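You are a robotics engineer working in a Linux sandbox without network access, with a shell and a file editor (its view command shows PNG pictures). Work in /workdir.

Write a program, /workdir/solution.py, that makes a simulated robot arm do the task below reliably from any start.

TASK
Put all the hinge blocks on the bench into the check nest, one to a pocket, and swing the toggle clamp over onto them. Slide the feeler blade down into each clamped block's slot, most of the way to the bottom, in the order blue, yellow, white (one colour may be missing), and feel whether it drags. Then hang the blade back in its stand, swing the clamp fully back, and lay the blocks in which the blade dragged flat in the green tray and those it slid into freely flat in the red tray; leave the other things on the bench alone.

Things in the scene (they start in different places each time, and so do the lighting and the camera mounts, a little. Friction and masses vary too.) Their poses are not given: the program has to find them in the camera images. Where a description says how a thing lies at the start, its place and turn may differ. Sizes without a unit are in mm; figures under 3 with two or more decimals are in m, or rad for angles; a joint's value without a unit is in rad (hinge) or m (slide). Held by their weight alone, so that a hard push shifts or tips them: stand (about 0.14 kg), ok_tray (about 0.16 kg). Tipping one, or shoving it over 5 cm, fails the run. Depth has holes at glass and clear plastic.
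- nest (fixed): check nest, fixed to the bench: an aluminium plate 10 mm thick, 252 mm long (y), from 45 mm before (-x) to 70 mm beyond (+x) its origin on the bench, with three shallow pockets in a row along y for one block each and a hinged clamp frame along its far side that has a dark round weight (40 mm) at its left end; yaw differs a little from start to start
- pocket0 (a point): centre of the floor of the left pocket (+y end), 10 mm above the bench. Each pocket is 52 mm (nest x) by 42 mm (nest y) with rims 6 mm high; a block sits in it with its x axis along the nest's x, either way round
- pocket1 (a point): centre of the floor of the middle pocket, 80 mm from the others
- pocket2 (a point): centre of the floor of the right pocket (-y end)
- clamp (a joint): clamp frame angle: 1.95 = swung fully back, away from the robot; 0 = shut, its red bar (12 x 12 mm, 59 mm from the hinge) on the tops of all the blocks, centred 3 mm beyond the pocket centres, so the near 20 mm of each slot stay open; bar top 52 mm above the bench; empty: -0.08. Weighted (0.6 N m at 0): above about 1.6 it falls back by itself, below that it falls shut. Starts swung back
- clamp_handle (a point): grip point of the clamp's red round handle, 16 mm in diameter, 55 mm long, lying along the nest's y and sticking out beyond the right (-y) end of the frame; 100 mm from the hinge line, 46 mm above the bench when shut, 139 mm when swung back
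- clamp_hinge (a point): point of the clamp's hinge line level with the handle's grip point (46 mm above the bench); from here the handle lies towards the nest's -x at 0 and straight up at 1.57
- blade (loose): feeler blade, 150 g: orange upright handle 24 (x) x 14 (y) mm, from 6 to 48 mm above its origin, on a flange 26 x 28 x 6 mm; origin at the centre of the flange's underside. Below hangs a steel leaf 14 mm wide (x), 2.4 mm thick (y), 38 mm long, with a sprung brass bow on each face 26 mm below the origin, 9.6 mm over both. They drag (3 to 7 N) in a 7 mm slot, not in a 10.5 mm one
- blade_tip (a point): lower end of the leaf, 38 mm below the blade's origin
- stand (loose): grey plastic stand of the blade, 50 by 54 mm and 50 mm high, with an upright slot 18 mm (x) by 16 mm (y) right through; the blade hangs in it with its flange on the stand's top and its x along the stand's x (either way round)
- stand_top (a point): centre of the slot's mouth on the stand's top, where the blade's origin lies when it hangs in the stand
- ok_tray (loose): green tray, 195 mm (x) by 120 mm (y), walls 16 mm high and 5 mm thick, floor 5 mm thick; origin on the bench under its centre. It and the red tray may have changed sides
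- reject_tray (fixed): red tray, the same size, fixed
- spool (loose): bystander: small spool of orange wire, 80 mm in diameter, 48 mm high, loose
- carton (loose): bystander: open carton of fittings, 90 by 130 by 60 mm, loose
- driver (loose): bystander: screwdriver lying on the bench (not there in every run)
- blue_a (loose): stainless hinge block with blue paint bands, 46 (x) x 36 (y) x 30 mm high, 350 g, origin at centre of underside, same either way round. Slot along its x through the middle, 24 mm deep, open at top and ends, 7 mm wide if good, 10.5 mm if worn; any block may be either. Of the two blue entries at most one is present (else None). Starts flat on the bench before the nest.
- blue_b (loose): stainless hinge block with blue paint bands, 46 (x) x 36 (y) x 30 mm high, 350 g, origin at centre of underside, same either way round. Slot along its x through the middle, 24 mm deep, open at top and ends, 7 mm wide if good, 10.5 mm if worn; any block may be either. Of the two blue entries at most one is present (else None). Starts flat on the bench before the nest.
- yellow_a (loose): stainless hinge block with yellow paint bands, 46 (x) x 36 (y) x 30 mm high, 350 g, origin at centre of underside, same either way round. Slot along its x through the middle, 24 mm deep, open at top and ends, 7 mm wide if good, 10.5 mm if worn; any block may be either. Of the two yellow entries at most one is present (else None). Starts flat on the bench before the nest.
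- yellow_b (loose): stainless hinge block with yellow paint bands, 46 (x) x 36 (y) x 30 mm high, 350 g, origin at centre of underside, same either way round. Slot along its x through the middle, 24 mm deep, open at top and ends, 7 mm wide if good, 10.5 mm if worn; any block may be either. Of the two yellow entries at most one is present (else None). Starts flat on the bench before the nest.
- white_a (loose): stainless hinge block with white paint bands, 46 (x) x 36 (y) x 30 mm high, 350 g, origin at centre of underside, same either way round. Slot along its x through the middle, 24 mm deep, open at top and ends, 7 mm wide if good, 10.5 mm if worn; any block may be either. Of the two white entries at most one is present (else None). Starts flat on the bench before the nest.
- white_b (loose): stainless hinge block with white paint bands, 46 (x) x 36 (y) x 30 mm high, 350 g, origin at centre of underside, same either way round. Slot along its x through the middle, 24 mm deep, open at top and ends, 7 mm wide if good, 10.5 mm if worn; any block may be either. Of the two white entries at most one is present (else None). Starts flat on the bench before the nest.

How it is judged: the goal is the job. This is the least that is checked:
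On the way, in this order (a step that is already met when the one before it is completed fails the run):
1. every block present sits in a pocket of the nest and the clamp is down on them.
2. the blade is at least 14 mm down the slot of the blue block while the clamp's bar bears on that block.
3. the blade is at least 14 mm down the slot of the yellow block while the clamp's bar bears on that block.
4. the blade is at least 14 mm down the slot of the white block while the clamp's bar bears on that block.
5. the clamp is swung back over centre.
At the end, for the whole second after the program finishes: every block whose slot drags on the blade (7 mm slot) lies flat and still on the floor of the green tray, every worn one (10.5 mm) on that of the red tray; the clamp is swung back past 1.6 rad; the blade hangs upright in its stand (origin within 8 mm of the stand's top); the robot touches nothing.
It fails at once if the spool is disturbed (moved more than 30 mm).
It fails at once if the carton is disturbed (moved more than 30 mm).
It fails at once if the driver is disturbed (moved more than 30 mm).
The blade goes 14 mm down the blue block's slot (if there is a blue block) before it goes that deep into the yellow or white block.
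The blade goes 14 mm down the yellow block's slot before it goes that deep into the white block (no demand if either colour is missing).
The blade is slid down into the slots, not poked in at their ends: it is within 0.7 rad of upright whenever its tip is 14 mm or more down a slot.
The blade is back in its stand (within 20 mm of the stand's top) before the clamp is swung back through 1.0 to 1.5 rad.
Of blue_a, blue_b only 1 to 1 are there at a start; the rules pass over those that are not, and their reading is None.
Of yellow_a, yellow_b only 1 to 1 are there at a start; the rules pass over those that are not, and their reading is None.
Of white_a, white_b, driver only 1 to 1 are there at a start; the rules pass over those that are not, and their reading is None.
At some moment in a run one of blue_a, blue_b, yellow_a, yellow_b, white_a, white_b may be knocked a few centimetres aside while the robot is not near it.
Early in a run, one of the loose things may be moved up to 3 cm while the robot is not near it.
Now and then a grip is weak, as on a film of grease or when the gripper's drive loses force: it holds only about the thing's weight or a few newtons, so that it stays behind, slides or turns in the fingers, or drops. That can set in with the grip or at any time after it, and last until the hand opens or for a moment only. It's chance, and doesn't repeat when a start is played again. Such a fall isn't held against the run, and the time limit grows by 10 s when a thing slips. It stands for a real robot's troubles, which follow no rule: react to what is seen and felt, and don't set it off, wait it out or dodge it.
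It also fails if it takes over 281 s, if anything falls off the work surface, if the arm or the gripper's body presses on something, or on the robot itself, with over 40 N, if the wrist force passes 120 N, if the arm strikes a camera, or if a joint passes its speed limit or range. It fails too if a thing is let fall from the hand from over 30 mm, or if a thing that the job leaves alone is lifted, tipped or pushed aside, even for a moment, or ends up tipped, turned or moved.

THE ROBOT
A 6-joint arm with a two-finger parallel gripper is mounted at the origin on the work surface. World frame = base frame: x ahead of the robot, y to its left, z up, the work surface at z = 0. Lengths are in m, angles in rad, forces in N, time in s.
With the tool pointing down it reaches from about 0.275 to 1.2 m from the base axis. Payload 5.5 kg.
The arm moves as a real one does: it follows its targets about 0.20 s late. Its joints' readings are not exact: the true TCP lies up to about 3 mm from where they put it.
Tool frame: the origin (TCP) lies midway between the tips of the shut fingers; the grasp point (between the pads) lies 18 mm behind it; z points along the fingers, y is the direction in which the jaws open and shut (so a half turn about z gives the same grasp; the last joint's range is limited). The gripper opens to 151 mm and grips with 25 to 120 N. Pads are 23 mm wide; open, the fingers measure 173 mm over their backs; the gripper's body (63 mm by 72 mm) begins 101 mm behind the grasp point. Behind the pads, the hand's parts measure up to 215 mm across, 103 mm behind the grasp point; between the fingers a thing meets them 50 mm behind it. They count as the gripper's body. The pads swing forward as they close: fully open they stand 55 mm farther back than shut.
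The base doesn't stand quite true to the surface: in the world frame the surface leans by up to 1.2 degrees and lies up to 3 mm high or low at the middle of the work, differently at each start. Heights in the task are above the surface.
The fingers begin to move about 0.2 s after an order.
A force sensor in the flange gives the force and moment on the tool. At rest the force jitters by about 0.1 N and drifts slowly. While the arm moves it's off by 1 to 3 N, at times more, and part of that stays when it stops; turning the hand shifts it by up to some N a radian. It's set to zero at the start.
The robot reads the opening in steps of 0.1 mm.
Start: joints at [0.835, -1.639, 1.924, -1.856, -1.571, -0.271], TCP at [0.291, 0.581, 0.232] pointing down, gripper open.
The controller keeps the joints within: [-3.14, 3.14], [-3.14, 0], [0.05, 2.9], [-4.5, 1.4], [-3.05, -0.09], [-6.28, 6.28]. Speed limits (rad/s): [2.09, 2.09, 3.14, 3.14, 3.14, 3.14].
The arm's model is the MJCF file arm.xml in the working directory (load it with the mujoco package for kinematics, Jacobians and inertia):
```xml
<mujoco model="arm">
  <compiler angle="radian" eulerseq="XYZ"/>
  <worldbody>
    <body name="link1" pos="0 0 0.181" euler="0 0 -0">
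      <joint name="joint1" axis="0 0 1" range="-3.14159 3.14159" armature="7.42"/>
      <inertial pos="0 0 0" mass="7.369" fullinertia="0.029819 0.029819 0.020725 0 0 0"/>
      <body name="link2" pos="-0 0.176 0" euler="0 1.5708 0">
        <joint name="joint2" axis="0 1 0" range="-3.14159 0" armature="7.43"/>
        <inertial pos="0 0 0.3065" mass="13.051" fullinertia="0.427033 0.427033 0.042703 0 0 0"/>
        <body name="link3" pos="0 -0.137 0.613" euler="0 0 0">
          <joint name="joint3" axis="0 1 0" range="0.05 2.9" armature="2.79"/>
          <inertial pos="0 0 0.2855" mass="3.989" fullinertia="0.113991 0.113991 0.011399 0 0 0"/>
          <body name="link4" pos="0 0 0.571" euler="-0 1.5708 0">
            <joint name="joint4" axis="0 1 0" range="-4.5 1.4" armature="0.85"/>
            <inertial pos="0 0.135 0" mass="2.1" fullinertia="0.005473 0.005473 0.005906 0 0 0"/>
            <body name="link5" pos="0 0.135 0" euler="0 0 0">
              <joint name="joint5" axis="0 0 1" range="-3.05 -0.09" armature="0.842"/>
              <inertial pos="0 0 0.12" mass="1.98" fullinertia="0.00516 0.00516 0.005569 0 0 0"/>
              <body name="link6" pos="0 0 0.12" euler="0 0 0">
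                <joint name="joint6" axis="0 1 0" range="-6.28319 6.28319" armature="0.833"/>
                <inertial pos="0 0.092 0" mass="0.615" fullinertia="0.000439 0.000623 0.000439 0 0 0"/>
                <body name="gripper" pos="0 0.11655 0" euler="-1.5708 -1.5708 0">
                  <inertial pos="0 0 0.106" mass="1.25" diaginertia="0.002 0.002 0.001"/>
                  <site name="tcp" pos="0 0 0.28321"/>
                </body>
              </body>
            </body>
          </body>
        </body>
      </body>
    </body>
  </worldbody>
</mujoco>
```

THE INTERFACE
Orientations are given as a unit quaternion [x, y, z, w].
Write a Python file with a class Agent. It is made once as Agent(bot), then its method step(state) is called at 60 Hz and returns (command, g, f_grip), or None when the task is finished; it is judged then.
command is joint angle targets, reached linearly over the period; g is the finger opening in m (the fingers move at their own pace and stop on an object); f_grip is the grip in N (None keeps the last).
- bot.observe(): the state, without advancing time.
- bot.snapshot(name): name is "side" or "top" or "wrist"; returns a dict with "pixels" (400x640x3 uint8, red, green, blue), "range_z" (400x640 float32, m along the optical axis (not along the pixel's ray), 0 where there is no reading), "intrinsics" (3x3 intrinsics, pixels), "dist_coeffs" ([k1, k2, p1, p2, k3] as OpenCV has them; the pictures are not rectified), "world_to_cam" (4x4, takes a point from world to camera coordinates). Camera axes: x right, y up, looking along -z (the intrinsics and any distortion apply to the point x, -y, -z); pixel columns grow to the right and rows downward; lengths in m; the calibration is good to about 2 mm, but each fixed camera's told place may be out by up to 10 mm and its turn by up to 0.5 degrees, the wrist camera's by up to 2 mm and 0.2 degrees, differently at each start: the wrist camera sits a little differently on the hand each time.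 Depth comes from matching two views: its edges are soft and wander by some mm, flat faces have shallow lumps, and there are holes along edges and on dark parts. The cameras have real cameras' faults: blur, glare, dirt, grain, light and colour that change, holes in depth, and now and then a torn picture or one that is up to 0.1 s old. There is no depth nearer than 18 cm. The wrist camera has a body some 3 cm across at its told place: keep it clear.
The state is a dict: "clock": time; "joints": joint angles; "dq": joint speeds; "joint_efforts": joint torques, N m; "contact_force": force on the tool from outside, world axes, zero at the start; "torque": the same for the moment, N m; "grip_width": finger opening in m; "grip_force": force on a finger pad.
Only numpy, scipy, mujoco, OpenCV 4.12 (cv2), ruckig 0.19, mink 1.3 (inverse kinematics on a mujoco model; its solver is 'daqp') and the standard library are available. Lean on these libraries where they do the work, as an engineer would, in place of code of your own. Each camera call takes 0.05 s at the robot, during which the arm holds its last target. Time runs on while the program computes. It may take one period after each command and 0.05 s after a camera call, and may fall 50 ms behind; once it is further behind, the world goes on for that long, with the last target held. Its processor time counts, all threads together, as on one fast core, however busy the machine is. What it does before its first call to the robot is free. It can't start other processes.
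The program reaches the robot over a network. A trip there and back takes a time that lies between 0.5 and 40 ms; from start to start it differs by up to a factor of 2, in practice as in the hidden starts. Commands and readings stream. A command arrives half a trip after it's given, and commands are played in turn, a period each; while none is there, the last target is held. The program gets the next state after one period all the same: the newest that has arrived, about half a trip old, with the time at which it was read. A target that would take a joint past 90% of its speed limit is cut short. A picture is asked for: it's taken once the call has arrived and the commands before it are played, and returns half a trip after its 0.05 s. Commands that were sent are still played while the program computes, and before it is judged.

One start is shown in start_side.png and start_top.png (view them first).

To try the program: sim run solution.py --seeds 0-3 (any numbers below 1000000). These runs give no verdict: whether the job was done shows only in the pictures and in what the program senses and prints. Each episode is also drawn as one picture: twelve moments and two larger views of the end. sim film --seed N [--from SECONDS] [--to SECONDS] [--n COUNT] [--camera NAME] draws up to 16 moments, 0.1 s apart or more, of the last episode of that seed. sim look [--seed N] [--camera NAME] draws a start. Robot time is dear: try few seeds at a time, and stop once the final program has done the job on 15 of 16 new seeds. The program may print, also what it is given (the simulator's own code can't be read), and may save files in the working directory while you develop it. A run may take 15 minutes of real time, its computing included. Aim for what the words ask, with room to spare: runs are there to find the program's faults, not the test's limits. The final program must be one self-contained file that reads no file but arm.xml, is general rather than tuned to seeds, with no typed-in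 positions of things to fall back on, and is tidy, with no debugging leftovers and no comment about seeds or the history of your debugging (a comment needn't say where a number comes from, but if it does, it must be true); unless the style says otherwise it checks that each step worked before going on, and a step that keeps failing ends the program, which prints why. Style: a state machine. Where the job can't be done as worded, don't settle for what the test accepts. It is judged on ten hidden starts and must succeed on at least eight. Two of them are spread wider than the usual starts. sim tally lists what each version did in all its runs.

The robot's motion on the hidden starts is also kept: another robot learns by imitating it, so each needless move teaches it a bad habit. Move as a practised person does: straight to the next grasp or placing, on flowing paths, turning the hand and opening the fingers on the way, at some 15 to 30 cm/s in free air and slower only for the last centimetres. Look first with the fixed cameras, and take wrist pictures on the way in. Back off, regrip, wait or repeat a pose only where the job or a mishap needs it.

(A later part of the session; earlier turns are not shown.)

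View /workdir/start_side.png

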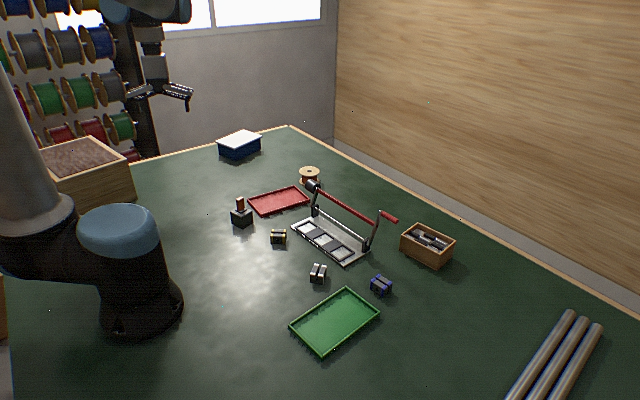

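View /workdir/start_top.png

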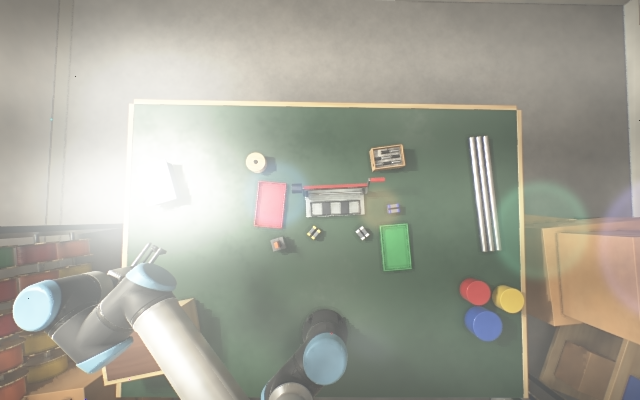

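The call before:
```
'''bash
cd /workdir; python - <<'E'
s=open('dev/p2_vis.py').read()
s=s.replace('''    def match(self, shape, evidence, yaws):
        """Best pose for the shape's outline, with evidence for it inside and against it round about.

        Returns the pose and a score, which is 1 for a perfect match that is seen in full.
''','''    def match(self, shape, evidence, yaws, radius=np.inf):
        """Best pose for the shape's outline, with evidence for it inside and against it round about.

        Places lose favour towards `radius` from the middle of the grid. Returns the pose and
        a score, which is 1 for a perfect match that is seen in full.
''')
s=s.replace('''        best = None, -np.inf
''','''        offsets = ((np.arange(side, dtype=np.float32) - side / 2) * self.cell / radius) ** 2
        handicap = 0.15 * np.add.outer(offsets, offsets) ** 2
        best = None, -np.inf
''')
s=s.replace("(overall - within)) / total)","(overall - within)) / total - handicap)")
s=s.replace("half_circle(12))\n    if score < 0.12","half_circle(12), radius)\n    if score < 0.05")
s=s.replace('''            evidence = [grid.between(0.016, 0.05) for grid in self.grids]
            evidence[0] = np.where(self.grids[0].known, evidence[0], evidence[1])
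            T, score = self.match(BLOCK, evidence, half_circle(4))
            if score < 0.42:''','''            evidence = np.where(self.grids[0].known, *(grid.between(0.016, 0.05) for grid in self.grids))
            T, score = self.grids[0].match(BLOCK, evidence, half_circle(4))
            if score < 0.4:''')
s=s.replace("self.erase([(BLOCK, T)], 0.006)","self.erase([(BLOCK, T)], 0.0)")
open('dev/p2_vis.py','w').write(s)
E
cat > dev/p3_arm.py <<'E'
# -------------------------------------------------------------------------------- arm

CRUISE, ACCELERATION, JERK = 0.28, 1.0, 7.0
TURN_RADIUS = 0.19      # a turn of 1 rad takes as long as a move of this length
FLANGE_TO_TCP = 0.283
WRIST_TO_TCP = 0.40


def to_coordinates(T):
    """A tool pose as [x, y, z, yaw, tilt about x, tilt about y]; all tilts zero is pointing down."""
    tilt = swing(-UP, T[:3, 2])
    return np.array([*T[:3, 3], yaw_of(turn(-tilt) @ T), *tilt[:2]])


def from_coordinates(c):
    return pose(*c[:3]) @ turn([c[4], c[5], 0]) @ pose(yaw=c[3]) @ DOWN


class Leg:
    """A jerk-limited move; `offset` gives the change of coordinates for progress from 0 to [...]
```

```text
    (574.0 -43.6 -9.2) 0.61    (381.1 225.6 45.0) 0.73    (360.0 -442.0 0.0) 0.62    (540.0 314.0 0.0) 0.49

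    (564.9 63.0 4.6) 0.57    (533.8 276.5 45.0) 0.63    (396.0 464.0 0.0) 0.53    (450.0 -244.0 0.0) 0.55

    (569.5 62.0 -0.0) 0.55    (390.0 200.0 0.0) 0.71    (390.0 -418.0 0.0) 0.56    (402.0 386.0 0.0) 0.59

(473.4 -2.7 21.1) -0.49       (415.9 -136.7 73.5) -0.11                                                                 
(476.3 -2.0 21.8) -0.49       (419.3 -135.8 76.9) -0.07     (528.7 -154.0 -68.6) 0.48                                   
(476.2 -1.9 20.3) -0.48       (418.9 -136.1 76.8) -0.08     (528.6 -154.3 -68.7) 0.49                                   
(477.0 -2.0 21.1) -0.47       (419.9 -136.8 76.0) -0.08     (529.2 -154.5 -67.8) 0.49                                   
(478.8 -2.8 20.9) -0.45       (421.1 -137.2 76.2) -0.07     (531.1 -155.8 -69.2) 0.49                                   
(478.7 -2.9 22.3) -0.44       (421.4 -137.3 76.1) -0.08     (531.2 -155.0 -68.8) 0.50                                   
any (478.3 -0.6 21.7) 0.0014103947505443755 0.09196943057846133
    (574.0 -43.6 -9.2) 0.61    (381.1 225.6 45.0) 0.73    (360.0 -442.0 0.0) 0.62    (540.0 314.0 0.0) 0.49

(459.9 -71.6 63.1) -0.27      (442.6 22.9 55.7) 0.36        (569.7 131.3 -8.0) -0.03                                                                                                
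(462.5 -71.4 61.9) -0.21      (445.0 22.5 54.2) 0.24        (572.2 131.4 -7.9) -0.01                                                                                                
(462.0 -71.9 62.6) -0.20      (445.0 22.6 54.2) 0.23        (572.1 131.2 -6.5) -0.01                                                                                                
(463.3 -71.7 63.8) -0.18      (446.1 22.5 54.9) 0.22        (573.3 131.1 -7.0) -0.02                                                                                                
(464.6 -72.4 63.6) -0.15      (447.0 21.3 54.6) 0.26        (574.2 130.4 -7.0) -0.01                                                                                                
(464.4 -72.9 62.9) -0.15      (447.1 21.2 54.5) 0.26        (574.2 130.2 -7.2) -0.01                                                                                                
any (460.2 -71.5 62.3) 0.0011739555820290855 0.20293466982247088
    (564.9 63.0 4.6) 0.57    (533.8 276.5 45.0) 0.63    (396.0 464.0 0.0) 0.53    (450.0 -244.0 0.0) 0.55

                              (469.6 -52.2 -81.0) -0.42                                   (456.6 52.6 10.4) 0.55        (456.6 52.6 10.4) 0.55        (456.6 52.6 10.4) 0.55        
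(403.7 131.0 40.9) -0.05      (472.7 -51.7 -82.5) -0.47                                   (459.9 53.3 10.3) 0.49        (459.9 53.3 10.3) 0.49        (459.9 53.3 10.3) 0.49        
(403.8 131.1 39.8) -0.05      (472.5 -52.3 -82.0) -0.47                                   (459.8 53.3 10.9) 0.49        (459.8 53.3 10.9) 0.49        (459.8 53.3 10.9) 0.49        
(404.9 130.4 40.6) -0.05      (473.2 -52.0 -82.1) -0.47                                   (459.6 53.5 10.3) 0.47        (459.6 53.5 10.3) 0.47        (459.6 53.5 10.3) 0.47        
(405.9 130.0 40.6) -0.03      (474.7 -52.1 -80.1) -0.48                                   (461.6 52.3 10.9) 0.48        (461.6 52.3 10.9) 0.48        (461.6 52.3 10.9) 0.48        
(406.4 130.4 41.6) -0.04      (475.1 -52.8 -81.2) -0.49                                   (461.6 52.3 10.0) 0.47        (461.6 52.3 10.0) 0.47        (461.6 52.3 10.0) 0.47        
seed 1: ran (42.37 s, 0.88 s of it while the program computed)
  peaks (forces smoothed over 0.04 s; joint_speed as a share of its limit): {'wrist_N': 69.76, 'joint_speed': 0.54}
  printed:
       0.0 s  survey
       0.3 s  approach
       2.0 s  pick white block
       4.3 s  seat white block
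       7.3 s  pick blue block
       9.9 s  seat blue block
      12.8 s  pick yellow block
      16.0 s  seat yellow block
      19.4 s  shut_clamp
      25.3 s  take_blade
      29.2 s  setback: there is no room for the fingers round the blade
      29.2 s  take_blade
      30.5 s  setback: there is no room for the fingers round the blade
      30.5 s  take_blade
      32.5 s  setback: there is no room for the fingers round the blade
      32.5 s  take_blade
      34.8 s  setback: there is no room for the fingers round the blade
      34.8 s  take_blade
      40.8 s  setback: the fingers closed to 54 mm on the blade
      40.8 s  giving up: take_blade keeps failing: the fingers closed to 54 mm on the blade
    log a_2900
seed 1 drawn, picture: /workdir/pics/film_9_1.png
1 run
   0.0 survey
   0.3 approach
   2.0 pick white block
   4.3 seat white block
       held 0.73 [-0.47 -1.43  8.29] [-0.  0. 10.] 0.03
   7.3 pick blue block
   9.9 seat blue block
       held 0.79 [-0.42 -0.1  10.3 ] [-0.  0. 10.] 0.01
  12.8 pick yellow block
  16.0 seat yellow block
       held 0.79 [ 0.07 -0.17  9.49] [-0. -0. 10.] 0.02
  19.4 shut_clamp
       handle 1.95 0.57 [ 1.    4.41 -2.09]
       handle 0.00 0.75 [ 0.71  2.74 -0.73]
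  25.3 take_blade
  29.2 setback: there is no room for the fingers round the blade
  29.2 take_blade
  30.5 setback: there is no room for the fingers round the blade
  30.5 take_blade
  32.5 setback: there is no room for the fingers round the blade
  32.5 take_blade
  34.8 setback: there is no room for the fingers round the blade
  34.8 take_blade
  40.8 setback: the fingers closed to 54 mm on the blade
  40.8 giving up: take_blade keeps failing: the fingers closed to 54 mm on the blade

real	2m41.677s
user	0m0.103s
sys	0m0.005s
```

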